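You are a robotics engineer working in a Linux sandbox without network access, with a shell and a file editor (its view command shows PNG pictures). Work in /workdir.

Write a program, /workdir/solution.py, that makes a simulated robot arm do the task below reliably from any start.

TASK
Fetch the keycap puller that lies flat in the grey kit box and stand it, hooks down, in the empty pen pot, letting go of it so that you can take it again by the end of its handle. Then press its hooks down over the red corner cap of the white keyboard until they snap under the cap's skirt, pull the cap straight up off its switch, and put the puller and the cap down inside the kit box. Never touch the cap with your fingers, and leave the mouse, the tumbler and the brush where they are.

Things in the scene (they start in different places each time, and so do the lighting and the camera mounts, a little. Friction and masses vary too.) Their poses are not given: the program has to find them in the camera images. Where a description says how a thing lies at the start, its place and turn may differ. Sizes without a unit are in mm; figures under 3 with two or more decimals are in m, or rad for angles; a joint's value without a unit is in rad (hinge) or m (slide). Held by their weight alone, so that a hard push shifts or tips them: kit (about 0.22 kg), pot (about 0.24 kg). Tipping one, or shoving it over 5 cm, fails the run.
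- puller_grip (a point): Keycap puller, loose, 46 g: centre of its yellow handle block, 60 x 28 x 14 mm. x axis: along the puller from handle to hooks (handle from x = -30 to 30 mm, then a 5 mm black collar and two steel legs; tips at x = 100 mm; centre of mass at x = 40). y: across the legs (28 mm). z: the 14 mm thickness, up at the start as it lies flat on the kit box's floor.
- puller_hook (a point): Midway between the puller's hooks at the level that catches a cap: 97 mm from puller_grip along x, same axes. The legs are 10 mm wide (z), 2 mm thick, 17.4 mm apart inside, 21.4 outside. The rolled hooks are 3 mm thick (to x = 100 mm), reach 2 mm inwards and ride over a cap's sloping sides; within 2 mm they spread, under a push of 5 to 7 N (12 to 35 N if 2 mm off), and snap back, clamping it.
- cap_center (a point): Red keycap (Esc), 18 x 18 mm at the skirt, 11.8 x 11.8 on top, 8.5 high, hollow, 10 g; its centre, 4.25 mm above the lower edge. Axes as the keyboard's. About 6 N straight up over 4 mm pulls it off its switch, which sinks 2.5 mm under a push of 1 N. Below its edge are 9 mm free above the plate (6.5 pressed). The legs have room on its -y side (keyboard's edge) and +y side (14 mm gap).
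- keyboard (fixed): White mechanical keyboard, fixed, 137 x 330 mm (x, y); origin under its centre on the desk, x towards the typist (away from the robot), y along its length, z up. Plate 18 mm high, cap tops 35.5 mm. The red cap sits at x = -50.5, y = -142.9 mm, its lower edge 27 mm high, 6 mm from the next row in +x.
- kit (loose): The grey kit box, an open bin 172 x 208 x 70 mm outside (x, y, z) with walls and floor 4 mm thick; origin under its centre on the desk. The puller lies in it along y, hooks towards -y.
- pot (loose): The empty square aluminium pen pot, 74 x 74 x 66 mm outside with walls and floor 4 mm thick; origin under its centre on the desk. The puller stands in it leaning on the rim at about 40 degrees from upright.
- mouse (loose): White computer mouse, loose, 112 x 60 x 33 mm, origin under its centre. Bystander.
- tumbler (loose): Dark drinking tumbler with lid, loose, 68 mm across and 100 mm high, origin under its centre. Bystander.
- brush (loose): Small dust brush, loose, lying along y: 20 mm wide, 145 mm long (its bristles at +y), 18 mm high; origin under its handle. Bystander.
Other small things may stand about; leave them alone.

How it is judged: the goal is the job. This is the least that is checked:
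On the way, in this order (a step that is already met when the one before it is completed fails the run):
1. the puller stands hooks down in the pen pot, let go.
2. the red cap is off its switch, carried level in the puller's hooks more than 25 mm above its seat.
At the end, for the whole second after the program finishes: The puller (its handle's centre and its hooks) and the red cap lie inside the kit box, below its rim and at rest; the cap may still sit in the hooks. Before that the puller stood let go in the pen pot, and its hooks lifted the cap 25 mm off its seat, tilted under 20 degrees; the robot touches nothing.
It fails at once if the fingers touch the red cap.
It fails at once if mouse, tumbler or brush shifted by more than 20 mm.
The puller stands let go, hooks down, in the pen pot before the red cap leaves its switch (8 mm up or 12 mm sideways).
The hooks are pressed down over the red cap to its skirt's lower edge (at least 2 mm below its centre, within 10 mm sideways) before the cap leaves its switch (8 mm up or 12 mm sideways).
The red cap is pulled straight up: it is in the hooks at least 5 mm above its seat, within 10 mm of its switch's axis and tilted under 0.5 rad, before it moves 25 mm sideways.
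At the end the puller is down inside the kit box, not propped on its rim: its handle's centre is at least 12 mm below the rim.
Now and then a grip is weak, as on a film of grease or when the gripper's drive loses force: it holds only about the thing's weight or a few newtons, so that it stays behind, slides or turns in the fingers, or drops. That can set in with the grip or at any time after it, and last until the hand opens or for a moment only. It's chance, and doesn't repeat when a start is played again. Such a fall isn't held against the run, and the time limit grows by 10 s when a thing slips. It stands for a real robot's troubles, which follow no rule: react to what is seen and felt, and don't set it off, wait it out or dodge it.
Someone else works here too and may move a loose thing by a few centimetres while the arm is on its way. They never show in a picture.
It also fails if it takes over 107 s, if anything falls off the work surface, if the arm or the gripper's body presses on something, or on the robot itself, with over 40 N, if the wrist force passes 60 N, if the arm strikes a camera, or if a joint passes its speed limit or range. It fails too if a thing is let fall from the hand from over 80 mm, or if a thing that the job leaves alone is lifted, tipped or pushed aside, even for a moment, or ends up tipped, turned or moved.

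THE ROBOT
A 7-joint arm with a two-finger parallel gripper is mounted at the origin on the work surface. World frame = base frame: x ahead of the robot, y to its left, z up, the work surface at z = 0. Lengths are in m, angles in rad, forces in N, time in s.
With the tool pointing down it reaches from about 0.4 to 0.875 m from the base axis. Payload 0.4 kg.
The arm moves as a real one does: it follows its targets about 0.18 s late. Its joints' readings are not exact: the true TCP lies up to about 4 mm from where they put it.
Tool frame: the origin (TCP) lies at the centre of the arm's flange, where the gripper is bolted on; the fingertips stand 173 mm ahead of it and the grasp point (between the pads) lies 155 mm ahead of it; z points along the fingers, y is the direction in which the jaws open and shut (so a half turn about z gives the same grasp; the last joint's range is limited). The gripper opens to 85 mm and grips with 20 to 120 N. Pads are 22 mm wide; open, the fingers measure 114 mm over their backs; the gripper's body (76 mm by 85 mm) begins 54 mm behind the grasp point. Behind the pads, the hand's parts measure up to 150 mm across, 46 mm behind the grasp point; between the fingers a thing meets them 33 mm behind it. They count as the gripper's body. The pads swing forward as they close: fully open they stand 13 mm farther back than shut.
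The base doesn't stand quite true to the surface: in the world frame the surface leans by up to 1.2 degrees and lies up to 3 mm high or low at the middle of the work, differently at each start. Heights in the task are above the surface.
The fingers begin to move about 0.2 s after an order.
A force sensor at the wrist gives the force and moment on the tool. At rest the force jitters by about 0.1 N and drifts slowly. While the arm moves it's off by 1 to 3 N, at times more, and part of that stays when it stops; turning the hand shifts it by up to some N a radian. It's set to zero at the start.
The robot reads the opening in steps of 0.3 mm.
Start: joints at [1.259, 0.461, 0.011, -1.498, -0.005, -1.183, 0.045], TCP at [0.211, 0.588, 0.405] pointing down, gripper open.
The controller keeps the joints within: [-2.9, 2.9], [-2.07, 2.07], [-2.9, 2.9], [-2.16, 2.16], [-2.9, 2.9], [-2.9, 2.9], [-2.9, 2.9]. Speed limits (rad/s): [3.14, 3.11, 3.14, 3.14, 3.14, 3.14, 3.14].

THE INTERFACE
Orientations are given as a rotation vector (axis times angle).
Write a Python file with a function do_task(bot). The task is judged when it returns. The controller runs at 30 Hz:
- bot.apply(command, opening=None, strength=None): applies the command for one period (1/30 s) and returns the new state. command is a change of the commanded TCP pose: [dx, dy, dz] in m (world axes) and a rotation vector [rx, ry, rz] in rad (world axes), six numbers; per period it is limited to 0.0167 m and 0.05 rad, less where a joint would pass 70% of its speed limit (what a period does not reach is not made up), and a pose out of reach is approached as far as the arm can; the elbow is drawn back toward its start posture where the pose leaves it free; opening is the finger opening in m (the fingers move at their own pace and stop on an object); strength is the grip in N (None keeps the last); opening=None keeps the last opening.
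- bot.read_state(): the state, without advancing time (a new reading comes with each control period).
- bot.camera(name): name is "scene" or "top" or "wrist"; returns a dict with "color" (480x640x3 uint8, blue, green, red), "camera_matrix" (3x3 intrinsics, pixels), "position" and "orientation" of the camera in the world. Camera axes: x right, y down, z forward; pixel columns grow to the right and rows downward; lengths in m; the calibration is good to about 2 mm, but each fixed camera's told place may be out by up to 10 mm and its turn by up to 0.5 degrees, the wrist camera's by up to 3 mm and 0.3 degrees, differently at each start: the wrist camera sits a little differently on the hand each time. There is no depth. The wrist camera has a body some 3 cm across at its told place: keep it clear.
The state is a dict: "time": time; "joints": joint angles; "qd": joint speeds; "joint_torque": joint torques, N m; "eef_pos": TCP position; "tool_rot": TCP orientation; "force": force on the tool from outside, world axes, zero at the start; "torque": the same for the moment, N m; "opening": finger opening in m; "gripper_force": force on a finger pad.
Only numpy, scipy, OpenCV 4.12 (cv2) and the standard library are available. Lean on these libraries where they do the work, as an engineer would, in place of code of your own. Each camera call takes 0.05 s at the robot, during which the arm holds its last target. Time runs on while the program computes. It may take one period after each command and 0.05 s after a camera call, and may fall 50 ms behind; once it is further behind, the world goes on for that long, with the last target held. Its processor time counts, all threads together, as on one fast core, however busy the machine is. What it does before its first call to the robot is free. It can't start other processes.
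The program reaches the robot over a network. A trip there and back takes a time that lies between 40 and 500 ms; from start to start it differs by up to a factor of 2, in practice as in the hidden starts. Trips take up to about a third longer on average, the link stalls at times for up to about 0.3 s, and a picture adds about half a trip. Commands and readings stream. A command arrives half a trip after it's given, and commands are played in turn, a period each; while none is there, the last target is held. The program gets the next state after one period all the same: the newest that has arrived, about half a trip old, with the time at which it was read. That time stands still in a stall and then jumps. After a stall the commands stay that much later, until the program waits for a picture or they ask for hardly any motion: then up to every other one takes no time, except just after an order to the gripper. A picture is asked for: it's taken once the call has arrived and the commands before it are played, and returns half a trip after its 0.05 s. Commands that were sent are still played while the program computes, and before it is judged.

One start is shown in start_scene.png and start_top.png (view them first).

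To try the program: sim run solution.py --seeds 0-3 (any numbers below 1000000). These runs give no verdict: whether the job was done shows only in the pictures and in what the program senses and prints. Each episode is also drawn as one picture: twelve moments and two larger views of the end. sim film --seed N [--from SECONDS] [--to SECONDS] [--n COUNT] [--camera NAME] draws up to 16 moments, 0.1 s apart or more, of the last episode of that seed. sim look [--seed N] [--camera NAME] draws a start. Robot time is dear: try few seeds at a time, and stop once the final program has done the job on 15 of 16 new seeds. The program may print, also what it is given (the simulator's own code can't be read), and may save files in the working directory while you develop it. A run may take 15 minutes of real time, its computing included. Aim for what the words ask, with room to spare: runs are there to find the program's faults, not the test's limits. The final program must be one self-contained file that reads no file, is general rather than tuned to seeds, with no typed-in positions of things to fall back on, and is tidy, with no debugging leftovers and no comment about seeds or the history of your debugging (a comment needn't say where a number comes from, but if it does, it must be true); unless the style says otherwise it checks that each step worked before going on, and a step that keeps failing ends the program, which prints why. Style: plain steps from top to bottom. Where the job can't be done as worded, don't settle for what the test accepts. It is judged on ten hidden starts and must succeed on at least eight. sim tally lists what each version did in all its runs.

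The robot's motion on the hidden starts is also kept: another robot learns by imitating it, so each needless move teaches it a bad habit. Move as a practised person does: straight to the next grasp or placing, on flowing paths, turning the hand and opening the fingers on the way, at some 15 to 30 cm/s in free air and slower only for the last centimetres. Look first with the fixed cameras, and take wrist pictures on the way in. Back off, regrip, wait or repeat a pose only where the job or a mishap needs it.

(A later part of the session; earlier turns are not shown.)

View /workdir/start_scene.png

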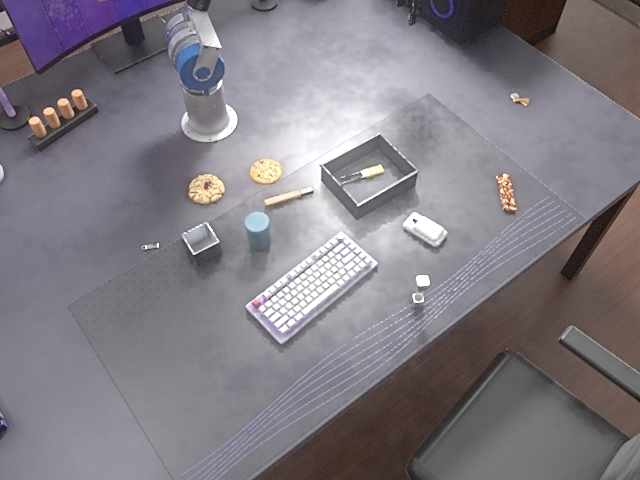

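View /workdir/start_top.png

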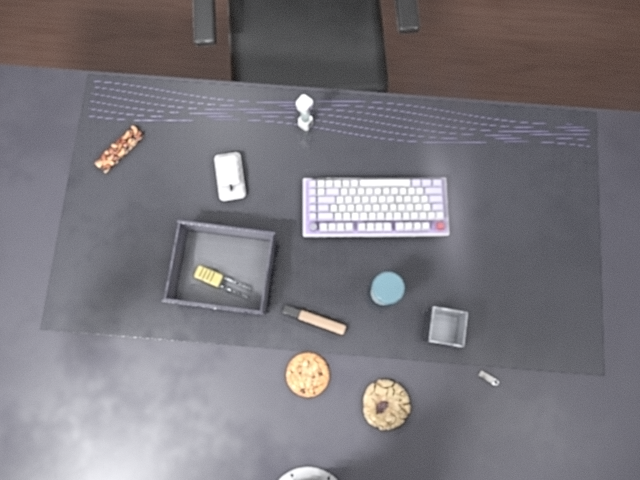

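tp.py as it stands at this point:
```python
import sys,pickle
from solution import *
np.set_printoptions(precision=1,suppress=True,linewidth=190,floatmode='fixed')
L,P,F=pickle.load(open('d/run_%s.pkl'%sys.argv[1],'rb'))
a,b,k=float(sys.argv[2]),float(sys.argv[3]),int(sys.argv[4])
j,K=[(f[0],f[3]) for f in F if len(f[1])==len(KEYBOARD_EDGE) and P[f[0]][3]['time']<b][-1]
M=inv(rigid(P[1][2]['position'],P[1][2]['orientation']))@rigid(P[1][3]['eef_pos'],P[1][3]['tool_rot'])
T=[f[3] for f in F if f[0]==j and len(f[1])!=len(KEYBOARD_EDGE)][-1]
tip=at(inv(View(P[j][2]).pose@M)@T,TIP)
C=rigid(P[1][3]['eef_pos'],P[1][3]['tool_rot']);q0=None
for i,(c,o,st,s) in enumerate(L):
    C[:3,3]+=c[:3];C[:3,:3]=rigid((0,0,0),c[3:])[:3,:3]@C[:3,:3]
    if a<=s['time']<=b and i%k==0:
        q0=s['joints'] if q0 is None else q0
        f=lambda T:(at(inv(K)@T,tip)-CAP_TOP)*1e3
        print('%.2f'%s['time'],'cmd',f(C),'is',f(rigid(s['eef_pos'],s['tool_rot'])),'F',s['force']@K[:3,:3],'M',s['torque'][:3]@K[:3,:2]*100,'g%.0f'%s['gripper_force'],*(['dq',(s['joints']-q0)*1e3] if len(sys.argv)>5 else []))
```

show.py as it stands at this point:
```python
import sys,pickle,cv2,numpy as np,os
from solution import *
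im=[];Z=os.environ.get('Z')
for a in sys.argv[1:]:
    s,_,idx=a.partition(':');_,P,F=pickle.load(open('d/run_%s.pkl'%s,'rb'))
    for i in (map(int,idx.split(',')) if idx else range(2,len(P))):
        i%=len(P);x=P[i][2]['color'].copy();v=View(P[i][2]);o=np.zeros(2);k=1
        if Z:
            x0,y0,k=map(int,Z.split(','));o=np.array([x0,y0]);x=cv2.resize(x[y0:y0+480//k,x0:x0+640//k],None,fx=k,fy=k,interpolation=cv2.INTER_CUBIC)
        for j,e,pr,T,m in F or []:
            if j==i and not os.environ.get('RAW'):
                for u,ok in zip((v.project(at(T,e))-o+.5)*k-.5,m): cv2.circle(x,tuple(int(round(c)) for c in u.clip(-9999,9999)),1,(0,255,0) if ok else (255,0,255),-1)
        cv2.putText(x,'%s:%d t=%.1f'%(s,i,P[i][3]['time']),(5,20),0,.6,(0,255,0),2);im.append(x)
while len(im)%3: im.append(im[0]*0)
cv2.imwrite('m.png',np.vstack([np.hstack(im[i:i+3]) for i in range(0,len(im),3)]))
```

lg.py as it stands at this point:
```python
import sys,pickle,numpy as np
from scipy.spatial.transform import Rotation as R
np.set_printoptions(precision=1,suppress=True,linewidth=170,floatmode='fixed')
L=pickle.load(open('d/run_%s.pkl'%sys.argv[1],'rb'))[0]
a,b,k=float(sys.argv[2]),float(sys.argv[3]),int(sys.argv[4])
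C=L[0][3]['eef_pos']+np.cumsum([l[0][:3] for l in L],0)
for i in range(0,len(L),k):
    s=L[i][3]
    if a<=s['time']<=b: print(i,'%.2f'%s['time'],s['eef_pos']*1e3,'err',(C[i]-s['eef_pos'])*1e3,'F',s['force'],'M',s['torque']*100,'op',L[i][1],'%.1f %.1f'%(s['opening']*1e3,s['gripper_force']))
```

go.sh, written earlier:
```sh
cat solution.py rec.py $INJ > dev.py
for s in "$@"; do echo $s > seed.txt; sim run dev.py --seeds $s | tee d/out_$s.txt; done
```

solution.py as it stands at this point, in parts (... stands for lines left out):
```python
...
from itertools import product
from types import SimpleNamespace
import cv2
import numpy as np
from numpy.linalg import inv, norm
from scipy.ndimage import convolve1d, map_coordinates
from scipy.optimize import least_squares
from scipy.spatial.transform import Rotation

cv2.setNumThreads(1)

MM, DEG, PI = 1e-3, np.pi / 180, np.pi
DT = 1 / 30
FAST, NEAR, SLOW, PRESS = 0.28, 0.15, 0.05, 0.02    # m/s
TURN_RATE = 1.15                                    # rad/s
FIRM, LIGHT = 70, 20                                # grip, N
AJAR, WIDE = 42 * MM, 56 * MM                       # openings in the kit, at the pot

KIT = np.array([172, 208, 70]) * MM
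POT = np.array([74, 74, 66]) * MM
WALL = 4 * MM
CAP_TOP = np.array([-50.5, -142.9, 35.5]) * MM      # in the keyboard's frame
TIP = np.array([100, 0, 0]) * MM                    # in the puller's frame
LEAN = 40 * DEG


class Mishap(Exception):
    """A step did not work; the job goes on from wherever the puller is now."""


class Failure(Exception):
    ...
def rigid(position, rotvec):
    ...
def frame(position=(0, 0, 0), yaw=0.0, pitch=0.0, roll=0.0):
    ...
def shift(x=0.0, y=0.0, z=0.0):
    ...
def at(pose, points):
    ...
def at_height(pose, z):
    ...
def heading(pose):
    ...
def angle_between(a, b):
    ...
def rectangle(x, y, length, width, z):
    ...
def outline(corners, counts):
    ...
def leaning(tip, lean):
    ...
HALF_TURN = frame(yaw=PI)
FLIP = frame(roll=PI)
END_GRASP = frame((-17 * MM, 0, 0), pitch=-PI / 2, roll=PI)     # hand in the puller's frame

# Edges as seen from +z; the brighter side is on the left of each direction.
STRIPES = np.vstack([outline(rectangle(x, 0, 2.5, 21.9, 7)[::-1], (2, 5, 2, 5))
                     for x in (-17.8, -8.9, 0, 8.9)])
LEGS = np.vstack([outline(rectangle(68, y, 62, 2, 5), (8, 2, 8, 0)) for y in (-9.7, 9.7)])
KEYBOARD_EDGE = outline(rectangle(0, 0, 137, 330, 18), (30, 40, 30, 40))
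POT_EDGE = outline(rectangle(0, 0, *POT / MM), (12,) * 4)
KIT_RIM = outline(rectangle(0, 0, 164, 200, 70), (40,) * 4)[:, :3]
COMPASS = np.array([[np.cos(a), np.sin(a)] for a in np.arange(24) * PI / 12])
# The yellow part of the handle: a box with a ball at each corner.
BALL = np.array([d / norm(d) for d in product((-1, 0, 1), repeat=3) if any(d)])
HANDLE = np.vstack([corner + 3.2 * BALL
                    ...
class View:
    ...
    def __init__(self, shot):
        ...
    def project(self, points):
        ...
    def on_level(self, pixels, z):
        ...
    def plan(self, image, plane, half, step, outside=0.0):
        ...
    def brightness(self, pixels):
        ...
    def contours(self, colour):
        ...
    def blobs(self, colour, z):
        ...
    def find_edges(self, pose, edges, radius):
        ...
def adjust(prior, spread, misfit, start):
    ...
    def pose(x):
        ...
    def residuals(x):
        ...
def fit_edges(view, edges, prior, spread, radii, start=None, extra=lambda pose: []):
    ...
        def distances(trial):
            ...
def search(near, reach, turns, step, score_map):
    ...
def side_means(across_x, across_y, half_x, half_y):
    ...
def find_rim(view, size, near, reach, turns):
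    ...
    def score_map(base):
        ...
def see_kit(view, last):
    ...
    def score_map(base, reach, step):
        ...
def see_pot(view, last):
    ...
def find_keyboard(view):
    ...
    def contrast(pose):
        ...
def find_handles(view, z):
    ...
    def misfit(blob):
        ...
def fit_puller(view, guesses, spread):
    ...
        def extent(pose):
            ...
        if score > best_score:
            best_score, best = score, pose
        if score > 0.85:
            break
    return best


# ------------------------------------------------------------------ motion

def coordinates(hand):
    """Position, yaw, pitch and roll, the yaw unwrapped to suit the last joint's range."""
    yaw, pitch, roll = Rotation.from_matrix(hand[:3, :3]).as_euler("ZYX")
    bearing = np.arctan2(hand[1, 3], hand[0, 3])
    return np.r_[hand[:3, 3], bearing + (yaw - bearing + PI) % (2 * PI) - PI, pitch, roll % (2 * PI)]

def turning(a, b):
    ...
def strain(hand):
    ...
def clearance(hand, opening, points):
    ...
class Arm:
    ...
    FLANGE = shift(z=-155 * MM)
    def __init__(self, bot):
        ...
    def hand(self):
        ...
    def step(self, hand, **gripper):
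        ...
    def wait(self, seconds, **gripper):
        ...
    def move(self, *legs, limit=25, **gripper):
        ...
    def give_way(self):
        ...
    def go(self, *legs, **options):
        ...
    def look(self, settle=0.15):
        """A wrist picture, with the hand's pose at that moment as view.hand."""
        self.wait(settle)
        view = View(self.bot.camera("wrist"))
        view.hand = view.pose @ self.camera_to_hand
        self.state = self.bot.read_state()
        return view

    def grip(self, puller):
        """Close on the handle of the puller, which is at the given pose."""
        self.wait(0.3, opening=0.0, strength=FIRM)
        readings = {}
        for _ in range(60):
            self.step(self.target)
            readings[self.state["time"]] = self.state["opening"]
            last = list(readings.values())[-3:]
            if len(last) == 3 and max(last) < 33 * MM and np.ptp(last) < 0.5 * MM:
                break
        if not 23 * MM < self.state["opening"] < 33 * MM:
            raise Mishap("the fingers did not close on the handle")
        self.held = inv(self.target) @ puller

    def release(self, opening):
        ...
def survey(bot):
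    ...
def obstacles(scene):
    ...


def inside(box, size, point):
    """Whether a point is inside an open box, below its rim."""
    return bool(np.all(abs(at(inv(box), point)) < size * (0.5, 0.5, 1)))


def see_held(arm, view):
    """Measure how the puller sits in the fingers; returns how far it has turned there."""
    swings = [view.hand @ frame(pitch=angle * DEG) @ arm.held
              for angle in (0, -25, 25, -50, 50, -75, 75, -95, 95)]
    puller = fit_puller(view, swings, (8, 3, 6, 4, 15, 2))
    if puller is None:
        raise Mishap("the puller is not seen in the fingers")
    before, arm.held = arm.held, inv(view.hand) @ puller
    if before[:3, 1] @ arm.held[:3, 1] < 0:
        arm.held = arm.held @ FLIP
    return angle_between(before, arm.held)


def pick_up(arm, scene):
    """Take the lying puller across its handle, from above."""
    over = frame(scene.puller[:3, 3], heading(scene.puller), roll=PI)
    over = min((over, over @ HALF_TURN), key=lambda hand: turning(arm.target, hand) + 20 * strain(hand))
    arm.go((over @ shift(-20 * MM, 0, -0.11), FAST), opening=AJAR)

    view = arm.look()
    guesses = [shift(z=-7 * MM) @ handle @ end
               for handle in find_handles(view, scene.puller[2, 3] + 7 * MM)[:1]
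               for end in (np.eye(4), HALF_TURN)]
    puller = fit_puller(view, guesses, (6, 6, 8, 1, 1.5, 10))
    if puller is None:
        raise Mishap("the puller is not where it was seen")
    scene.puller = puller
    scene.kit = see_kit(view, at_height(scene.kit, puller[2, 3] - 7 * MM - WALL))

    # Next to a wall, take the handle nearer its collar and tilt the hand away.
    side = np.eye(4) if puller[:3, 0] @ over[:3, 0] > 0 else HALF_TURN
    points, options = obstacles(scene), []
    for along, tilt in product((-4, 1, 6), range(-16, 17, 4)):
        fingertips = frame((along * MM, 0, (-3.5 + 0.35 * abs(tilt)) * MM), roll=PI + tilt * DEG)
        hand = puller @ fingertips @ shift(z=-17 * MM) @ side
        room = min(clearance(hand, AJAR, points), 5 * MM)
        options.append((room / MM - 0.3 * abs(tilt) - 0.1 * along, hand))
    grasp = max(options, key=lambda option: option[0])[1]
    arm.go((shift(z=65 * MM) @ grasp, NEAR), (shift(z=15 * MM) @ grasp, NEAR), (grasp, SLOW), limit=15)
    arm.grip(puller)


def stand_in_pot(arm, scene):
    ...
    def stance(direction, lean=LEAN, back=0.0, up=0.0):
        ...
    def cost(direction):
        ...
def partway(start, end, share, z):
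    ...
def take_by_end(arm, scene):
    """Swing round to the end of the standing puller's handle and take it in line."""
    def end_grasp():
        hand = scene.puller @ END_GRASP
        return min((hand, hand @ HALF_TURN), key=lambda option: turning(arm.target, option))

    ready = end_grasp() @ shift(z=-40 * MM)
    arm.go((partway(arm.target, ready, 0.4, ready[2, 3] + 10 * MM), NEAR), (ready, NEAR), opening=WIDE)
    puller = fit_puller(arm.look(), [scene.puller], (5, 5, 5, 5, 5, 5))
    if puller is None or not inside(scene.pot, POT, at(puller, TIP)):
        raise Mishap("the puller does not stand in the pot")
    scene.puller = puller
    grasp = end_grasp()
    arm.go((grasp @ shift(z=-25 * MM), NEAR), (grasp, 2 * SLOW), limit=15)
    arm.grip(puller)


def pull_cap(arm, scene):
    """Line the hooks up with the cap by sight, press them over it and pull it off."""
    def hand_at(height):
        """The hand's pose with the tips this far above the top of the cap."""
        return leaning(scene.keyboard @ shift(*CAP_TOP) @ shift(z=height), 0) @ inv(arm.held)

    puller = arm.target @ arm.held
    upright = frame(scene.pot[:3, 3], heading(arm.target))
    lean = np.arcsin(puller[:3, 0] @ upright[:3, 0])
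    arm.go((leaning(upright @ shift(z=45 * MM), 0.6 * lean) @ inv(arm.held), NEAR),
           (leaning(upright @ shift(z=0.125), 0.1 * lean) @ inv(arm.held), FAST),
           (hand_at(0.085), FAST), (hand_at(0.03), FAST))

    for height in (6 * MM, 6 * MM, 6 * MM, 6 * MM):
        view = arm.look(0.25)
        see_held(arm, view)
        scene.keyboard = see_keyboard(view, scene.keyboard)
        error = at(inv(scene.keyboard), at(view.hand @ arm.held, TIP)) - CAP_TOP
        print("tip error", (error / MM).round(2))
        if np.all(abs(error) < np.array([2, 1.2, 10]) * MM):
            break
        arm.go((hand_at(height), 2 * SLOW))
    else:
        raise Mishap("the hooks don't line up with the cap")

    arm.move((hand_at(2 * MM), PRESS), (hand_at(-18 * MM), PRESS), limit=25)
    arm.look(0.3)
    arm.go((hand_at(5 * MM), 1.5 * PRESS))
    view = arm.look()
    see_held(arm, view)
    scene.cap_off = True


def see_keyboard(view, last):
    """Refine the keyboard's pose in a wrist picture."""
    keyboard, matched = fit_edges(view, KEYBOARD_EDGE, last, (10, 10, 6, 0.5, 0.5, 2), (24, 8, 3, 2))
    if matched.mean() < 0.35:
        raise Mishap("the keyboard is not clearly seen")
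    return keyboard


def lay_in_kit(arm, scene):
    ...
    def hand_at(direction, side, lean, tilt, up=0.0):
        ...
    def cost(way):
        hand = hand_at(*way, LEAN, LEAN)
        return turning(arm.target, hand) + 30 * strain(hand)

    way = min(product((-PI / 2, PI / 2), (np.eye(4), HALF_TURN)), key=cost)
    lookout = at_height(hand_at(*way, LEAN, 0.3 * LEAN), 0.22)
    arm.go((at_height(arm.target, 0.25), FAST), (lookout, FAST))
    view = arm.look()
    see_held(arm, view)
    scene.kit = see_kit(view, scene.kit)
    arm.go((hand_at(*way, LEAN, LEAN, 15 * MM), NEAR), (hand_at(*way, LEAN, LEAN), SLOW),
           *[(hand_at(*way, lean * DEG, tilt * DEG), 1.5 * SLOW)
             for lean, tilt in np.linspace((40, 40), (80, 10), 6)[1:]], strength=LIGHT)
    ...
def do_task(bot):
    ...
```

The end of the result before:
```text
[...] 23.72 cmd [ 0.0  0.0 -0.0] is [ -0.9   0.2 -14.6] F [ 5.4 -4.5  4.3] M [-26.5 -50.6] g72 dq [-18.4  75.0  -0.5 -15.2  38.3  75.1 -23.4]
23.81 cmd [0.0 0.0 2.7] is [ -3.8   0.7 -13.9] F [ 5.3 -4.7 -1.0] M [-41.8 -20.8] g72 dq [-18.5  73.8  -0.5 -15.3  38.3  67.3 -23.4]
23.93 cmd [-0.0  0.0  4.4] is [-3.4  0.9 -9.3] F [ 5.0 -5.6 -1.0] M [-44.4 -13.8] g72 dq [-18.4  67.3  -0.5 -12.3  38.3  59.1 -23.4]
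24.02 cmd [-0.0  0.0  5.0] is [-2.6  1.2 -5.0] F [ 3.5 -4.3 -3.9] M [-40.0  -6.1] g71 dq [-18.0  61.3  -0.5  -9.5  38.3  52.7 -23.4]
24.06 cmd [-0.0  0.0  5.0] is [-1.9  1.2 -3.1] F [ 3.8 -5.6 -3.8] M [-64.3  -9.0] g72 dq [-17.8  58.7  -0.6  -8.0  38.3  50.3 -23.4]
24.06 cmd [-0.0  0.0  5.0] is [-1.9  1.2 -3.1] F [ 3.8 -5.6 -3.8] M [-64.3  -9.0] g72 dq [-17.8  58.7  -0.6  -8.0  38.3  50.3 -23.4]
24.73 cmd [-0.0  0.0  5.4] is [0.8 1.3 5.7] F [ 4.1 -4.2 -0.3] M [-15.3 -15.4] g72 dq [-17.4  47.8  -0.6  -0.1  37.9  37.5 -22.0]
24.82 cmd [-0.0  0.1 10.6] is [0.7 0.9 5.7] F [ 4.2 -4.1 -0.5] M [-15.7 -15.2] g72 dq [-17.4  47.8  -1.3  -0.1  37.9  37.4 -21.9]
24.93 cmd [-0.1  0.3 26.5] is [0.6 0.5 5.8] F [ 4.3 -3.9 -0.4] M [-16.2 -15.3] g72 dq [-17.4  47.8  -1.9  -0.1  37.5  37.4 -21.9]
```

```bash
cd /workdir; cat > t8.py <<'E'
import sys,pickle
from solution import *
np.set_printoptions(precision=2,suppress=True,linewidth=190)
def aim_legs(view, puller):
    xs = np.linspace(45, 98, 24) * MM
    section = np.array([[[0, y + dy, z] for dy in (-1, 1) for z in (-5, 5)] for y in (-9.7, 9.7)]) * MM
    eye = at(inv(puller), view.pose[:3, 3])
    bearings = (section[..., 1] - eye[1]) / (section[..., 2] - eye[2])
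    corners = [leg[pick(b)] for leg, b in zip(section, bearings) for pick in (np.argmin, np.argmax)]
    points = np.array([c + (x, 0, 0) for c in corners for x in xs])
    def sharpness(pose):
        px = view.project(at(pose, points))
        return np.sqrt(abs(view.brightness(px + (0.7, 0)) - view.brightness(px - (0.7, 0)))).mean()
    C=[puller @ frame(yaw=a * DEG) for a in np.arange(-3, 3.01, 0.1)]
    S=np.array([sharpness(c) for c in C]);k=S.argmax()
    return C[k],S[k],S[abs(np.arange(61)-k)>7].max()
CAP=np.vstack([rectangle(0,0,18,18,-8.5),rectangle(0,0,11.8,11.8,0)])
for s in sys.argv[1:]:
  L,P,F=pickle.load(open('d/run_%s.pkl'%s,'rb'))
  M=inv(rigid(P[1][2]['position'],P[1][2]['orientation']))@rigid(P[1][3]['eef_pos'],P[1][3]['tool_rot'])@shift(z=.155)
  for j,e,pr,T,m in F:
    v=View(P[j][2]);h=inv(v.pose@M)
    if len(e)==len(STRIPES)+len(LEGS) and abs(at(h@T,TIP)[2]-.12)<.015:
        A,a,b=aim_legs(v,T);print(s,j,at(h@T,TIP)*1e3,at(h@A,TIP)*1e3,'%.2f %.2f'%(a,b))
    if len(e)==len(KEYBOARD_EDGE) and j>1:
        p=v.project(at(T,CAP+CAP_TOP));c=min(v.contours('red'),key=lambda c:norm(c.mean(0)-p.mean(0)))
        print('    cap px: seen-model min',c.min(0)-.5-p.min(0),'max',c.max(0)+.5-p.max(0))
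E
python3 t8.py 0
```

```text
0 2 [120.96  -0.85 107.38] [120.97  -1.02 107.38] 7.24 5.22
0 5 [ -1.49   1.34 122.37] [ -1.49   1.16 122.37] 4.89 4.05
    cap px: seen-model min [-1.13  0.75] max [0.65 1.02]
0 6 [ -3.55  -0.81 121.5 ] [ -3.53   1.46 121.49] 5.22 3.59
    cap px: seen-model min [-0.55  1.27] max [0.48 1.02]
0 7 [ -2.89   1.77 120.44] [ -2.9    1.42 120.45] 4.55 3.80
    cap px: seen-model min [-1.13  0.78] max [0.99 1.56]
0 8 [ -2.65   1.79 121.26] [ -2.66   1.44 121.26] 4.62 4.13
    cap px: seen-model min [-0.92  0.85] max [0.94 1.22]
0 10 [ -2.38   1.93 120.48] [ -2.4    1.41 120.49] 4.50 4.12
0 11 [ -1.97  -1.01 120.19] [ -1.96   1.26 120.19] 3.58 2.86
```

```bash
cd /workdir; python3 - <<'E'
s=open('solution.py').read()
def rep(a,b):
    global s
    assert s.count(a)==1,a
    s=s.replace(a,b)
rep("rectangle(0, 0, 137, 330, 18)","rectangle(0, 0, 137, 330, 15.5)")
rep("FAST, NEAR, SLOW, PRESS = 0.28, 0.15, 0.05, 0.02    # m/s","FAST, NEAR, SLOW = 0.28, 0.16, 0.05                 # m/s\nPRESS, PULL = 0.014, 0.008                          # m/s, with the hooks on the cap")
rep("FIRM, LIGHT = 70, 20 ","FIRM, LIGHT = 60, 30 ")
rep('''# ------------------------------------------------------------------ motion
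''','''def aim_legs(view, puller, expected):
    """Turn a puller seen end-on about its handle until the legs' outlines lie on edges."""
    sections = np.array([[(0, y + dy, z) for dy in (-1, 1) for z in (-5, 5)] for y in (-9.7, 9.7)]) * MM
    sight = sections - at(inv(puller), view.pose[:3, 3])
    points = np.array([leg[pick(bearings)] + (x * MM, 0, 0)
                       for leg, bearings in zip(sections, sight[..., 1] / sight[..., 2])
                       for pick in (np.argmin, np.argmax) for x in range(45, 99, 2)])

    def merit(pose):
        pixels = view.project(at(pose, points))
        contrast = abs(view.brightness(pixels + (0.7, 0)) - view.brightness(pixels - (0.7, 0)))
        skew = pose[:3, 0] @ expected[:3, 1] / DEG
        return np.sqrt(contrast).mean() - 0.15 * skew ** 2

    return max((puller @ rigid((0, 0, 0), (0, 0, a * DEG)) for a in np.arange(-3, 3.05, 0.1)), key=merit)


def red_centres(view):
    """Pixel centres of the red patches that are large enough to be the cap in a wrist picture."""
    return np.reshape([(c.min(0) + c.max(0)) / 2 for c in view.contours("red")
                       if cv2.contourArea(c) > 120], (-1, 2))


def red_near(view, point):
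    """How far (px) the nearest red patch is from where `point` shows."""
    return norm(red_centres(view) - view.project(point), axis=1).min(initial=np.inf)


# ------------------------------------------------------------------ motion
''')
rep("LEAN = 40 * DEG","CAUGHT_CAP = np.array([97, 0, 0]) * MM              # its skirt, in the puller's frame\nLEAN = 40 * DEG")
rep('''    def grip(self, puller):
        """Close on the handle of the puller, which is at the given pose."""
        self.wait(0.3, opening=0.0, strength=FIRM)''','''    def stroke(self, axis, height, speed, free_torque, clamped):
        """Move the tips along the z axis of the pose `axis` to `height`, keeping them centred.

        Sticking joints pull the tips aside by more than the hooks allow, so the target is
        steered against the side load on the legs and, until they are `clamped` on the cap,
        against the measured offset too.
        """
        gain, leg_stiffness, lever = 1.6, 1800, 0.275       # 1/s, N/m, m
        tip = at(self.held, TIP)
        unloaded = self.state["force"]
        travel = height - at(inv(axis) @ self.target, tip)[2]
        count = max(round(abs(travel) / speed / DT), 1)
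        for _ in range(count):
            offset = at(inv(axis) @ self.hand(), tip)
            flex = (self.state["torque"] - free_torque) @ axis[:3, 0] / lever / leg_stiffness
            error = np.array([-offset[0], flex if clamped else flex - offset[1]])
            change = np.r_[gain * DT * np.clip(error, -3 * MM, 3 * MM), travel / count]
            self.step(shift(*axis[:3, :3] @ change) @ self.target)
            if (unloaded - self.state["force"])[2] * np.sign(travel) > (35 if clamped else 22):
                self.give_way()
                return

    def grip_is_weak(self):
        return self.state["gripper_force"] < LIGHT / 2.5

    def grip(self, puller, strength):
        """Close on the handle of the puller, which is at the given pose."""
        self.wait(0.3, opening=0.0, strength=strength)''')
rep('''        self.held = inv(self.target) @ puller
''','''        if self.grip_is_weak():
            raise Mishap("the grip is weak")
        self.held = inv(self.target) @ puller
''')
rep("(grasp, SLOW), limit=15)\n    arm.grip(puller)","(grasp, SLOW), limit=15)\n    arm.grip(puller, FIRM)")
rep("(grasp, 2 * SLOW), limit=15)\n    arm.grip(puller)","(grasp, 2 * SLOW), limit=15)\n    arm.grip(puller, LIGHT)")
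a=s.index('def see_held');b=s.index('def pick_up')
s=s[:a]+'''def see_held(arm, view):
    """Measure how the puller sits in the fingers; returns how far its tips have moved there."""
    expected = view.hand @ arm.held
    swings = [view.hand @ frame(pitch=angle * DEG) @ arm.held
              for angle in (0, -25, 25, -50, 50, -75, 75, -95, 95)]
    puller = fit_puller(view, swings, (8, 3, 6, 4, 15, 1))
    if puller is None:
        raise Mishap("the puller is not seen in the fingers")
    if puller[:3, 1] @ expected[:3, 1] < 0:
        puller = puller @ FLIP
    if puller[:3, 0] @ view.hand[:3, 2] > 0.9:
        puller = aim_legs(view, puller, expected)
    arm.held = inv(view.hand) @ puller
    return norm(at(puller, TIP) - at(expected, TIP))


'''+s[b:]
a=s.index('    for height in (6 * MM, 6');b=s.index('def see_keyboard')
s=s[:a]+'''    for _ in range(4):
        view = arm.look(0.25)
        see_held(arm, view)
        scene.keyboard = see_keyboard(view, scene.keyboard)
        axis = scene.keyboard @ shift(*CAP_TOP)
        error = at(inv(axis) @ view.hand @ arm.held, TIP)
        print("tip error", (error / MM).round(2))
        if np.all(abs(error) < np.array([3, 2, 9]) * MM):
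            break
        arm.go((hand_at(4 * MM), 2 * SLOW))
    else:
        raise Mishap("the hooks don't line up with the cap")

    free_torque = arm.state["torque"]
    arm.stroke(axis, -17.5 * MM, PRESS, free_torque, clamped=False)
    arm.wait(0.25)
    arm.stroke(axis, -2 * MM, PULL, free_torque, clamped=True)
    arm.stroke(axis, 6 * MM, 3 * PULL, free_torque, clamped=True)
    view = arm.look()
    see_held(arm, view)
    print(red_near(view, at(view.hand @ arm.held, CAUGHT_CAP)), red_near(view, at(axis, (0, 0, -8.5 * MM))))
    scene.cap_off = True


'''+s[b:]
rep("6)[1:]], strength=LIGHT)","6)[1:]], opening=0.0, strength=20)")
open('solution.py','w').write(s)
E
bash go.sh 0 3; python3 tp.py 0 18.5 24.5 4; python3 tp.py 3 18 24.5 4; python3 show.py 0:7,8,9 3
```

View /workdir/m.png

```text
seed 0: ran (32.19 s, 0.35 s of it while the program computed)
  peaks (forces smoothed over 0.04 s; joint_speed as a share of its limit): {'wrist_N': 8.92, 'joint_speed': 0.52}
  printed:
      0.2 #0 kbd [587.3 -41.    0. ] [-8.8 -0.   0. ] m 0.59 0.52
      0.3 #0 box 0.67 [507.1 296.5   0. ] [-12.   0.   0.] moved [ 4. 28.]
      0.5 #0 box 0.99 [ 483.4 -380.1    0. ] [-3.  0.  0.] moved [-104. -339.]
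      3.3 #2 puller [501.1 268.7  18.6] [85.3  1.3  0.3] m 1.00 0.99
      3.4 #2 box 0.30 [502.5 293.2   7.6] [-10.   0.   0.] moved [-5. -3.]
      3.4 #2 box 0.31 [503.5 293.    7.6] [-11.5   0.    0. ] moved [ 1. -0.]
      8.8 #3 puller [ 454.5 -402.5  184.5] [41.8 25.8  0.6] m 0.98 0.93
      8.8 #3 held tip [104.1  -0.2  16. ] centre [ 4.2 -0.3 14.4]
      8.8 #3 box 0.87 [ 481.3 -382.     0. ] [-3.  0.  0.] moved [-2. -2.]
      8.8 #3 pot [ 481.7 -383.    -0.5] [-2.6 -0.   0. ] m 0.92 0.92
     13.1 #4 puller [ 452.8 -409.    79.1] [41.  45.1 -1. ] m 1.00 0.72
     17.3 #5 puller [ 513.4 -174.4  162.1] [35.  88.3 43.5] m 0.93 0.76
     17.3 #5 held tip [ -0.7  -2.2 122. ] centre [-2.6 -0.2 22. ]
     17.3 #5 kbd [585.6 -40.7   4.1] [-8.3 -0.5  0.9] m 0.98 0.79
    tip error [ 0.98  3.01 25.2 ]
     18.5 #6 puller [ 514.5 -175.9  143. ] [123.8  89.1 131.9] m 0.93 0.71
     18.5 #6 held tip [ -2.3  -1.9 120.6] centre [-2.2 -0.3 20.6]
     18.5 #6 kbd [585.6 -40.8   3.5] [-8.3 -0.3  0.6] m 0.98 0.79
    tip error [-1.28  0.8   5.88]
     23.2 #7 puller [ 514.5 -176.4  142.5] [123.6  89.2 131.7] m 0.88 0.73
     23.2 #7 held tip [ -2.2  -2.1 120.6] centre [-2.1 -0.3 20.6]
    3.1258363367348614 10.438668867941233
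     26.3 #8 puller [501.2 294.2 203.2] [-105.4   78.2  176.6] m 1.00 0.82
     26.3 #8 held tip [ -1.6  -2.  119.5] centre [-1.5 -0.5 19.5]
     26.3 #8 box 0.58 [501.5 293.4   7.6] [-11.5   0.    0. ] moved [-2.  0.]
     26.3 #8 box 0.57 [501.3 292.4   7.6] [-11.5   0.    0. ] moved [-0. -1.]
    qmin [-1.28  0.28 -0.43 -1.84 -0.52 -1.53 -2.17] qmax [ 1.26  0.93  0.31 -1.42  0.67 -0.72  0.05]
seed 0 drawn, picture: /workdir/pics/film_24_0.png
1 run
seed 3: ran (7.45 s, 0.31 s of it while the program computed)
  peaks (forces smoothed over 0.04 s; joint_speed as a share of its limit): {'wrist_N': 5.42, 'joint_speed': 0.17}
  printed:
      0.2 #0 kbd [ 602.4 -160.7    0. ] [ 1. -0. -0.] m 0.18 0.50
      0.2 #0 box 0.74 [546.4 222.6   0. ] [0. 0. 0.] moved [-22. -28.]
      0.4 #0 box 0.96 [ 436.2 -264.     0. ] [-9.  0.  0.] moved [-166. -103.]
      3.4 #2 puller [570.8 256.4  13.7] [46.6  0.   0.1] m 0.75 0.49
      3.4 #2 puller [571.  256.7  14.9] [-132.6    1.1   -0.2] m 1.00 0.90
      3.4 #2 box 0.35 [548.4 228.6   3.9] [0. 0. 0.] moved [2. 6.]
      3.4 #2 box 0.35 [548.4 227.6   3.9] [0.5 0.  0. ] moved [ 0. -1.]
    Giving up: the puller slipped out of the fingers
    qmin [ 0.49  0.42 -0.14 -1.73 -0.01 -1.18 -0.51] qmax [ 1.26  0.73  0.01 -1.5   0.09 -0.76  0.05]
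seed 3 drawn, picture: /workdir/pics/film_25_3.png
1 run
18.59 cmd [-1.7 -0.5  4.2] is [-1.3  0.4  5.9] F [ 4.4 -4.1 -0.3] M [-14.2 -15.9] g36
18.72 cmd [-1.4 -0.6  2.4] is [-1.3  0.3  5.9] F [ 4.5 -4.1 -0.4] M [-14.3 -16.8] g36
18.86 cmd [-1.1 -0.7  0.5] is [-1.0  0.3  5.9] F [ 4.4 -3.8 -0.5] M [-13.6 -15.8] g36
18.99 cmd [-1.0 -0.8 -1.3] is [-0.4  0.1  4.8] F [ 4.6 -4.5 -0.5] M [-14.6 -17.0] g36
19.13 cmd [-0.9 -0.9 -3.2] is [-0.6  0.0  2.6] F [ 4.3 -4.4 -0.4] M [-13.7 -16.6] g36
19.25 cmd [-0.7 -0.9 -5.0] is [-0.6 -0.6  1.0] F [ 3.8 -4.0 -0.4] M [-13.0 -16.4] g36
19.40 cmd [-0.6 -0.7 -6.9] is [-0.5 -1.1 -1.1] F [ 4.3 -4.3 -1.2] M [-13.0 -15.9] g36
19.53 cmd [-0.5 -0.5 -8.7] is [-0.4 -1.2 -2.9] F [ 4.3 -3.7 -0.2] M [ -2.1 -16.2] g36
19.67 cmd [ -0.4  -0.2 -10.6] is [-0.2 -1.2 -4.7] F [ 4.3 -2.9 -0.2] M [  6.7 -15.3] g36
19.80 cmd [ -0.4   0.1 -12.4] is [-0.1 -1.1 -6.5] F [ 4.2 -3.1  0.8] M [  5.1 -14.8] g36
19.93 cmd [ -0.4   0.4 -14.3] is [ 0.2 -1.0 -8.2] F [ 4.4 -3.5  1.9] M [  3.9 -12.9] g36
20.07 cmd [ -0.5   0.7 -16.1] is [  0.3  -1.0 -10.0] F [ 4.8 -3.4  0.5] M [  1.8 -17.8] g36
20.20 cmd [ -0.5   0.8 -17.5] is [ -0.3  -0.9 -12.3] F [ 4.4 -3.9 -0.1] M [ -3.7 -15.5] g36
20.33 cmd [ -0.5   0.8 -17.5] is [ -0.6  -1.0 -14.3] F [ 4.6 -3.7 -0.4] M [  0.2 -16.2] g36
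20.47 cmd [ -0.5   0.8 -17.2] is [ -0.4  -0.4 -15.9] F [ 4.4 -4.3 -0.4] M [-16.2 -16.7] g36
20.60 cmd [ -0.4   0.8 -16.2] is [ -0.3   0.2 -16.6] F [ 4.9 -4.1 -0.4] M [-17.5 -15.2] g36
20.73 cmd [ -0.3   0.8 -15.1] is [ -0.2   0.5 -16.7] F [ 4.4 -4.4 -0.7] M [-25.6 -14.6] g36
20.86 cmd [ -0.3   0.7 -14.0] is [ -0.2   0.6 -16.7] F [ 4.7 -4.7 -0.4] M [-31.1 -14.7] g36
20.99 cmd [ -0.3   0.7 -13.0] is [ -0.8   0.8 -16.7] F [ 4.7 -5.0 -0.4] M [-36.0 -21.7] g36
21.13 cmd [  0.0   0.6 -11.9] is [ -2.0   0.9 -16.6] F [ 4.8 -4.5 -0.4] M [-38.7 -22.6] g36
21.27 cmd [  0.5   0.5 -10.8] is [ -2.9   1.0 -16.5] F [ 4.7 -4.7 -0.4] M [-41.0 -20.5] g36
21.40 cmd [ 1.1  0.3 -9.8] is [ -2.1   0.9 -14.9] F [ 4.3 -4.2 -0.8] M [-39.1 -13.4] g36
21.53 cmd [ 1.4  0.2 -8.7] is [ -0.4   0.8 -12.2] F [ 3.7 -4.4 -0.5] M [-34.5 -14.6] g36
21.65 cmd [ 1.4  0.2 -7.6] is [  0.6   0.7 -10.5] F [ 4.3 -4.2 -3.1] M [-32.9 -11.3] g36
21.80 cmd [ 1.3  0.1 -6.5] is [ 0.5  0.8 -9.7] F [ 4.5 -4.5 -5.2] M [-34.8 -15.6] g36
21.93 cmd [ 1.2  0.0 -5.5] is [ 0.7  0.8 -8.6] F [ 4.1 -4.4 -4.7] M [-33.6  -4.4] g35
22.07 cmd [ 1.0 -0.1 -4.4] is [ 1.3  0.8 -6.9] F [ 3.9 -4.6 -3.3] M [-31.6   5.9] g36
22.18 cmd [ 0.6 -0.1 -3.3] is [ 3.0  0.6 -5.0] F [ 4.5 -4.2 -0.9] M [-15.9 -13.6] g36
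22.32 cmd [-0.0 -0.1 -2.3] is [ 2.9  0.6 -3.6] F [ 4.6 -3.5 -0.6] M [-12.7 -15.9] g36
22.47 cmd [-0.6 -0.1  0.4] is [ 2.2  0.3 -2.8] F [ 4.2 -3.7 -0.7] M [-13.4 -15.5] g36
22.60 cmd [-1.0 -0.1  3.6] is [ 1.9  0.1 -1.7] F [ 4.0 -3.9 -0.4] M [-12.9 -15.6] g36
22.73 cmd [-1.3 -0.1  6.0] is [ 1.3  0.0 -0.1] F [ 4.2 -4.0 -0.2] M [-13.3 -16.7] g36
23.20 cmd [-1.3 -0.1  6.1] is [-1.7  0.0  6.2] F [ 4.1 -4.1 -0.7] M [-14.2 -14.2] g36
23.34 cmd [-1.3 -0.1 11.6] is [-1.2 -0.0  6.6] F [ 4.6 -4.0 -0.6] M [-13.8 -16.1] g36
23.47 cmd [-1.1  0.2 35.2] is [-1.0 -0.0  6.7] F [ 4.5 -4.2 -0.7] M [-13.7 -16.3] g36
23.59 cmd [-1.5  3.0 68.7] is [-1.5  0.1  8.0] F [ 5.4 -3.7 -0.8] M [-14.9 -16.8] g36
23.73 cmd [-5.3 20.1 87.3] is [-2.1  0.7 19.7] F [ 4.3 -4.1 -1.0] M [-13.7 -15.8] g36
23.87 cmd [-12.7  52.6  88.5] is [-1.3  1.2 46.5] F [ 4.6 -4.0 -0.6] M [-16.1 -15.8] g36
24.00 cmd [-20.9  88.0  85.9] is [-2.1  5.2 74.6] F [ 3.8 -5.0  0.7] M [-19.5 -15.4] g36
24.06 cmd [-28.8 123.0  83.4] is [-3.3 10.8 82.4] F [ 3.5 -4.1 -1.1] M [-21.9 -16.7] g36
24.06 cmd [-36.3 157.7  80.9] is [-3.3 10.8 82.4] F [ 3.5 -4.1 -1.1] M [-21.9 -16.7] g36
24.39 cmd [-43.5 192.0  78.4] is [-16.6  82.9  87.9] F [ 2.6 -0.9 -1.0] M [  4.1 -15.3] g36
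Traceback (most recent call last):
  File "/workdir/tp.py", line 8, in <module>
    T=[f[3] for f in F if f[0]==j and len(f[1])!=len(KEYBOARD_EDGE)][-1]
      ~~~~~~~~~~~~~~~~~~~~~~~~~~~~~~~~~~~~~~~~~~~~~~~~~~~~~~~~~~~~~~^^^^
IndexError: list index out of range
```

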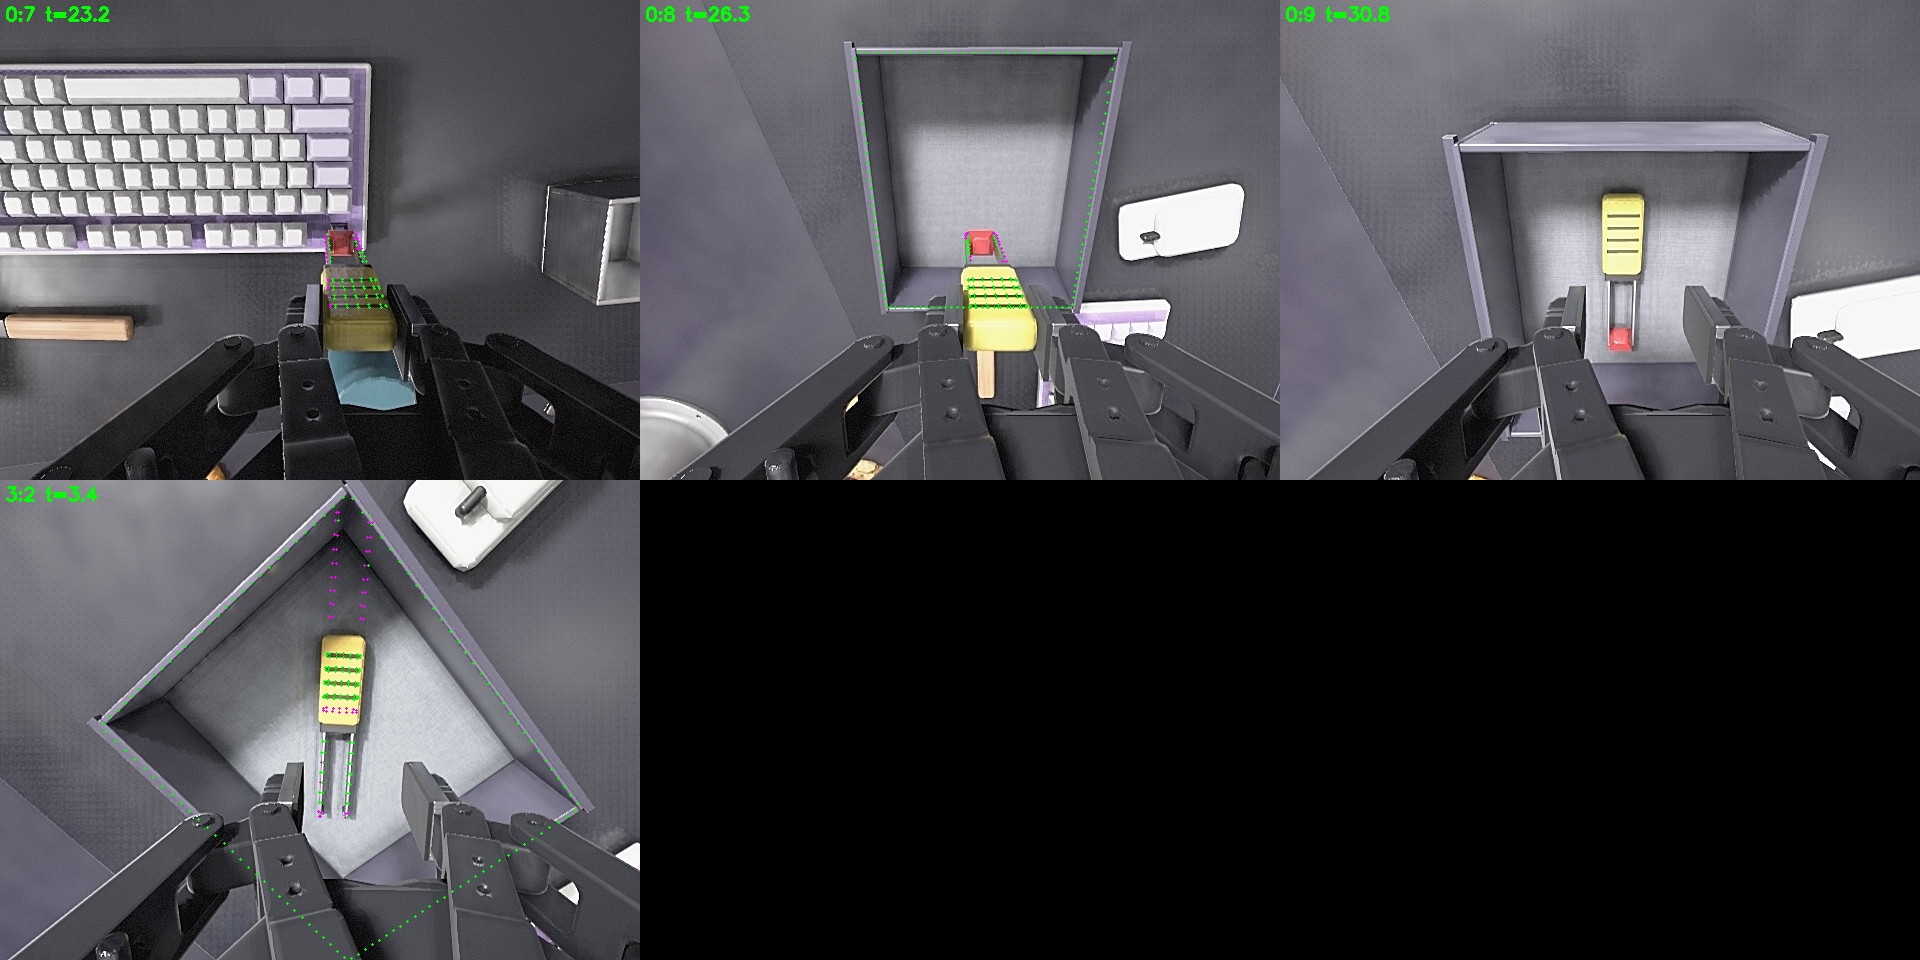

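```bash
cd /workdir; python3 lg.py 3 4.9 6.3 1; python3 lg.py 0 4.9 5.9 2;  python3 lg.py 0 27.6 30 4
```

```text
115 4.93 [572.0 257.1 185.2] err [-0.2 -0.2 -1.8] F [ 0.1 -0.3 -0.5] M [-1.8  0.5  0.7] op None 42.0 0.0
116 4.97 [572.0 257.1 185.0] err [-0.2 -0.2 -1.5] F [-0.0 -0.3 -0.4] M [-2.4  1.3 -0.4] op None 42.0 0.0
117 5.00 [572.0 257.1 184.8] err [-0.2 -0.2 -1.4] F [-0.0 -0.4 -0.4] M [-2.1  1.4 -0.3] op None 42.0 0.0
118 5.03 [572.0 257.1 184.7] err [-0.2 -0.2 -1.3] F [ 0.2 -0.3 -0.5] M [-1.4  0.8 -0.7] op None 42.0 0.0
119 5.06 [572.0 257.1 184.6] err [-0.2 -0.2 -1.2] F [ 0.2 -0.4 -0.2] M [-1.9  0.9 -0.5] op None 42.0 0.0
120 5.10 [572.0 257.1 184.5] err [-0.2 -0.2 -1.0] F [ 0.2 -0.6 -0.3] M [-1.5  0.9 -0.9] op None 40.7 0.0
121 5.12 [572.0 257.1 184.4] err [-0.2 -0.2 -1.0] F [ 0.4 -0.4 -0.4] M [-1.5  0.7 -0.1] op None 37.4 0.0
122 5.17 [571.9 257.1 184.2] err [-0.1 -0.2 -0.8] F [ 0.3 -0.4 -0.5] M [-2.7  0.7 -0.1] op None 31.1 0.0
123 5.20 [571.9 257.1 184.1] err [-0.1 -0.2 -0.7] F [-0.0 -0.1  2.0] M [ 7.2  6.2 -3.5] op None 26.5 40.5
124 5.22 [572.0 257.1 184.1] err [-0.2 -0.2 -0.7] F [-0.5 -0.4  3.3] M [-3.1 16.1 -2.2] op None 25.9 61.4
125 5.27 [572.0 257.1 184.1] err [-0.2 -0.2 -0.7] F [-0.7 -0.4  3.4] M [-8.7 29.3 -2.7] op None 25.9 61.4
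126 5.30 [572.0 257.1 184.0] err [-0.3 -0.3 -0.6] F [-0.8 -0.2  3.9] M [-7.4 28.9 -3.7] op None 25.9 61.4
127 5.33 [572.1 257.2 184.0] err [-0.3 -0.3 -0.5] F [-0.4 -0.0  4.8] M [-3.8 25.8 -2.6] op None 25.9 61.5
128 5.37 [572.1 257.2 183.9] err [-0.3 -0.3 -0.1] F [-0.5  0.1  5.7] M [-5.1 28.7 -3.1] op None 25.9 61.6
129 5.38 [572.1 257.2 183.8] err [-0.3 -0.3  0.8] F [1.5 0.1 1.2] M [-1.3 -6.7 -1.6] op None 25.9 60.9
130 5.42 [572.1 257.2 183.7] err [-0.3 -0.3  2.6] F [-0.3  0.1  5.5] M [1.9 9.5 1.4] op None 25.9 61.7
131 5.47 [572.1 257.1 183.5] err [-0.3 -0.3  5.5] F [ 0.4 -0.0  0.1] M [-0.3 -6.6  0.3] op None 27.3 20.1
132 5.49 [572.0 257.1 183.4] err [-0.2 -0.2  9.6] F [ 0.8 -0.2  0.5] M [-1.2 -7.3  0.3] op None 27.8 8.7
133 5.53 [571.8 257.0 183.1] err [-0.0 -0.1 15.2] F [ 0.4 -0.2 -0.1] M [-3.5 -2.3 -0.0] op None 27.8 2.1
134 5.57 [571.7 256.9 182.9] err [ 0.1  0.0 22.1] F [ 0.7 -0.4 -0.1] M [-4.3 -3.6 -0.2] op None 27.8 2.1
135 5.60 [571.6 256.8 182.8] err [ 0.2  0.1 29.9] F [ 0.5 -0.4  0.0] M [-2.9 -3.6  0.2] op None 27.8 2.1
136 5.63 [571.6 256.8 182.7] err [ 0.2  0.0 38.4] F [ 0.5 -0.5 -0.0] M [-3.5 -3.3  0.0] op None 27.8 2.1
137 5.66 [571.6 256.8 182.6] err [ 0.1 -0.3 47.2] F [ 0.6 -0.4 -0.1] M [-2.0 -3.9  0.4] op None 27.8 2.1
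138 5.70 [571.4 256.7 182.8] err [ 0.0 -1.1 55.9] F [ 0.1  0.2 -0.4] M [-2.3 -4.0 -0.4] op None 27.8 2.0
139 5.72 [571.2 256.6 183.5] err [-0.2 -2.5 63.7] F [-0.1 -0.2 -0.1] M [-2.6 -1.3  0.3] op None 27.8 1.8
140 5.77 [570.8 256.5 185.9] err [-0.5 -4.7 69.4] F [ 0.2 -0.5 -0.9] M [-3.1 -1.6  0.5] op None 27.8 1.6
141 5.78 [570.7 256.4 187.4] err [-1.2 -7.9 75.4] F [ 0.4 -1.2 -1.6] M [-2.7 -2.2  0.3] op None 27.8 1.5
142 5.83 [570.2 256.2 192.5] err [ -2.0 -12.0  77.2] F [ 0.9 -0.7 -1.5] M [-3.1 -2.7  0.4] op None 27.8 0.2
143 5.87 [569.6 255.9 199.4] err [ -2.9 -16.9  76.7] F [-0.4  0.9 -1.2] M [-3.1  2.5 -0.4] op None 22.7 0.0
144 5.89 [569.4 255.8 204.5] err [ -4.4 -22.8  77.7] F [-1.3  0.9 -0.4] M [-2.1  2.6  0.3] op None 18.6 0.0
145 5.92 [569.3 255.8 212.0] err [ -6.2 -29.3  75.9] F [-1.8  1.5 -0.9] M [-1.5  0.7  0.3] op None 13.4 0.0
146 5.95 [569.3 255.8 218.0] err [ -8.1 -36.2  75.4] F [ 0.7 -0.0 -0.1] M [-1.9 -1.2 -0.8] op None 9.3 0.0
147 5.99 [569.0 255.8 228.2] err [ -9.8 -43.3  70.6] F [-0.7  0.5 -0.2] M [ 1.3 -0.5 -0.3] op None 2.5 0.0
112 4.95 [501.9 269.1 188.4] err [ 0.0 -0.6 -1.3] F [-1.2  0.3 -0.3] M [1.7 4.3 0.4] op None 42.0 0.0
114 5.02 [502.0 268.9 188.3] err [-0.1 -0.4 -1.2] F [-1.3 -0.0 -0.4] M [ 2.1  3.8 -0.3] op None 37.4 0.0
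116 5.08 [502.1 268.8 188.3] err [-0.1 -0.3 -1.1] F [-1.2  0.3  0.1] M [ 8.0  6.6 -0.5] op None 27.6 9.5
118 5.15 [502.1 268.7 188.3] err [-0.2 -0.3 -1.2] F [-2.8 -0.1  3.3] M [ 6.9 25.7  3.6] op None 26.2 62.6
120 5.22 [502.1 268.7 188.3] err [-0.2 -0.3 -1.1] F [-2.9 -0.4  3.9] M [ 4.5 33.7  5.0] op None 26.2 62.7
122 5.28 [502.2 268.7 188.2] err [-0.2 -0.3  0.1] F [-2.9 -0.3  4.0] M [ 5.9 34.0  4.5] op None 26.2 62.7
124 5.33 [502.2 268.7 188.2] err [-0.3 -0.3  4.5] F [-2.6 -0.1  4.4] M [11.8 25.3  3.1] op None 26.2 62.8
126 5.42 [502.2 268.7 188.2] err [-0.3 -0.3 13.9] F [-2.6  0.1  4.8] M [13.2 25.6  3.2] op None 26.2 62.9
128 5.47 [502.2 268.7 188.1] err [-0.3 -0.3 28.2] F [-2.7  0.0  5.4] M [14.3 27.8  3.7] op None 26.2 62.9
130 5.55 [502.2 268.7 188.1] err [-0.3 -1.0 45.3] F [-2.9 -0.1  5.9] M [14.4 32.8  3.7] op None 26.2 63.0
132 5.62 [502.2 268.8 188.1] err [-0.5 -4.0 61.8] F [-1.0  1.5  5.1] M [38.7 -7.6  0.1] op None 26.2 62.9
134 5.67 [501.6 268.4 188.9] err [ -0.2 -10.4  75.3] F [-0.4  0.3 -0.8] M [ 3.3 -0.1 -0.4] op None 26.2 62.3
136 5.75 [500.2 267.6 194.8] err [  0.5 -20.3  80.9] F [-1.0 -0.9 -1.1] M [ 0.5  2.8 -0.2] op None 26.2 62.2
138 5.82 [499.3 267.1 205.9] err [  0.8 -33.4  79.4] F [-1.5 -1.3 -0.9] M [-1.0  5.6  0.4] op None 26.2 62.2
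140 5.88 [499.1 267.0 220.8] err [  0.3 -48.0  73.4] F [-1.1 -1.5  1.0] M [ 0.4  2.4 -0.4] op None 26.2 62.3
724 27.65 [521.7 389.8 253.6] err [  0.2   3.8 -29.8] F [-1.7 -1.2 -3.0] M [ 52.6 -10.6  -0.8] op None 27.3 36.1
728 27.77 [521.8 393.8 238.1] err [ -0.3  -2.1 -16.8] F [-1.2 -0.6 -3.5] M [ 52.5 -10.5  -1.2] op None 27.3 36.1
732 27.92 [522.6 394.4 231.2] err [ -1.7  -5.4 -13.4] F [-0.2 -2.3 -4.0] M [ 50.0 -10.3  -0.4] op None 27.3 36.1
736 28.04 [524.0 395.2 228.2] err [ -3.8 -10.0 -14.9] F [-0.3  0.5  8.4] M [-84.9  31.1 -10.4] op None 27.3 37.1
740 28.18 [522.9 395.7 223.4] err [ -3.6 -15.2 -15.6] F [-1.2 -1.3  2.7] M [-81.8   8.4   5.4] op None 27.3 37.2
744 28.32 [521.6 394.7 220.4] err [ -3.6 -19.9 -18.9] F [-1.0 -0.8  3.5] M [-80.2  -2.0  13.6] op None 27.3 37.3
748 28.42 [521.2 392.9 217.9] err [ -4.4 -24.3 -23.4] F [-1.9 -1.3  4.5] M [-74.1  -1.1  11.8] op None 27.3 37.4
752 28.42 [521.2 392.9 217.9] err [ -5.3 -28.5 -27.9] F [-1.9 -1.3  4.5] M [-74.1  -1.1  11.8] op None 27.3 37.4
756 28.71 [519.5 384.9 207.7] err [ -3.7 -21.3 -18.7] F [0.0 1.4 4.2] M [-44.8  -3.5   9.3] op None 27.3 37.4
760 28.84 [518.7 379.7 202.2] err [ -2.9 -16.1 -13.3] F [-0.8 -0.2  3.7] M [-36.4   1.2   4.4] op None 27.3 37.4
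764 28.98 [517.8 374.4 196.5] err [ -2.1 -10.8  -7.6] F [0.4 2.0 3.5] M [-29.8   7.0  -0.0] op None 27.3 37.1
768 29.12 [517.0 369.5 191.6] err [-1.2 -6.0 -2.6] F [0.6 1.0 4.1] M [-41.9   6.8   1.5] op None 27.3 36.9
772 29.25 [516.0 367.1 189.3] err [-0.2 -3.5  2.9] F [-0.2  0.7  3.4] M [-39.5  -6.7  11.8] op None 27.3 36.8
776 29.38 [516.2 365.2 189.4] err [-0.4 -1.7 16.3] F [-0.5  0.3 -0.3] M [15.2 -3.7  0.4] op None 28.7 0.0
780 29.52 [516.7 362.2 188.9] err [-0.9  1.3 37.5] F [-1.2  1.1 -1.0] M [10.6 -0.4  0.1] op None 42.0 0.0
784 29.64 [516.8 361.2 189.0] err [-1.0  2.3 58.7] F [-0.8  0.2 -1.3] M [10.7 -2.0 -0.5] op None 42.0 0.0
788 29.77 [515.7 362.0 189.9] err [ 0.1  1.6 78.7] F [-1.0  1.1 -0.8] M [14.1 -1.8  0.1] op None 42.0 0.0
792 29.91 [514.7 362.3 198.6] err [ 1.1  1.3 85.5] F [ 0.1  0.3 -2.8] M [12.1  0.1 -0.2] op None 42.0 0.0
```

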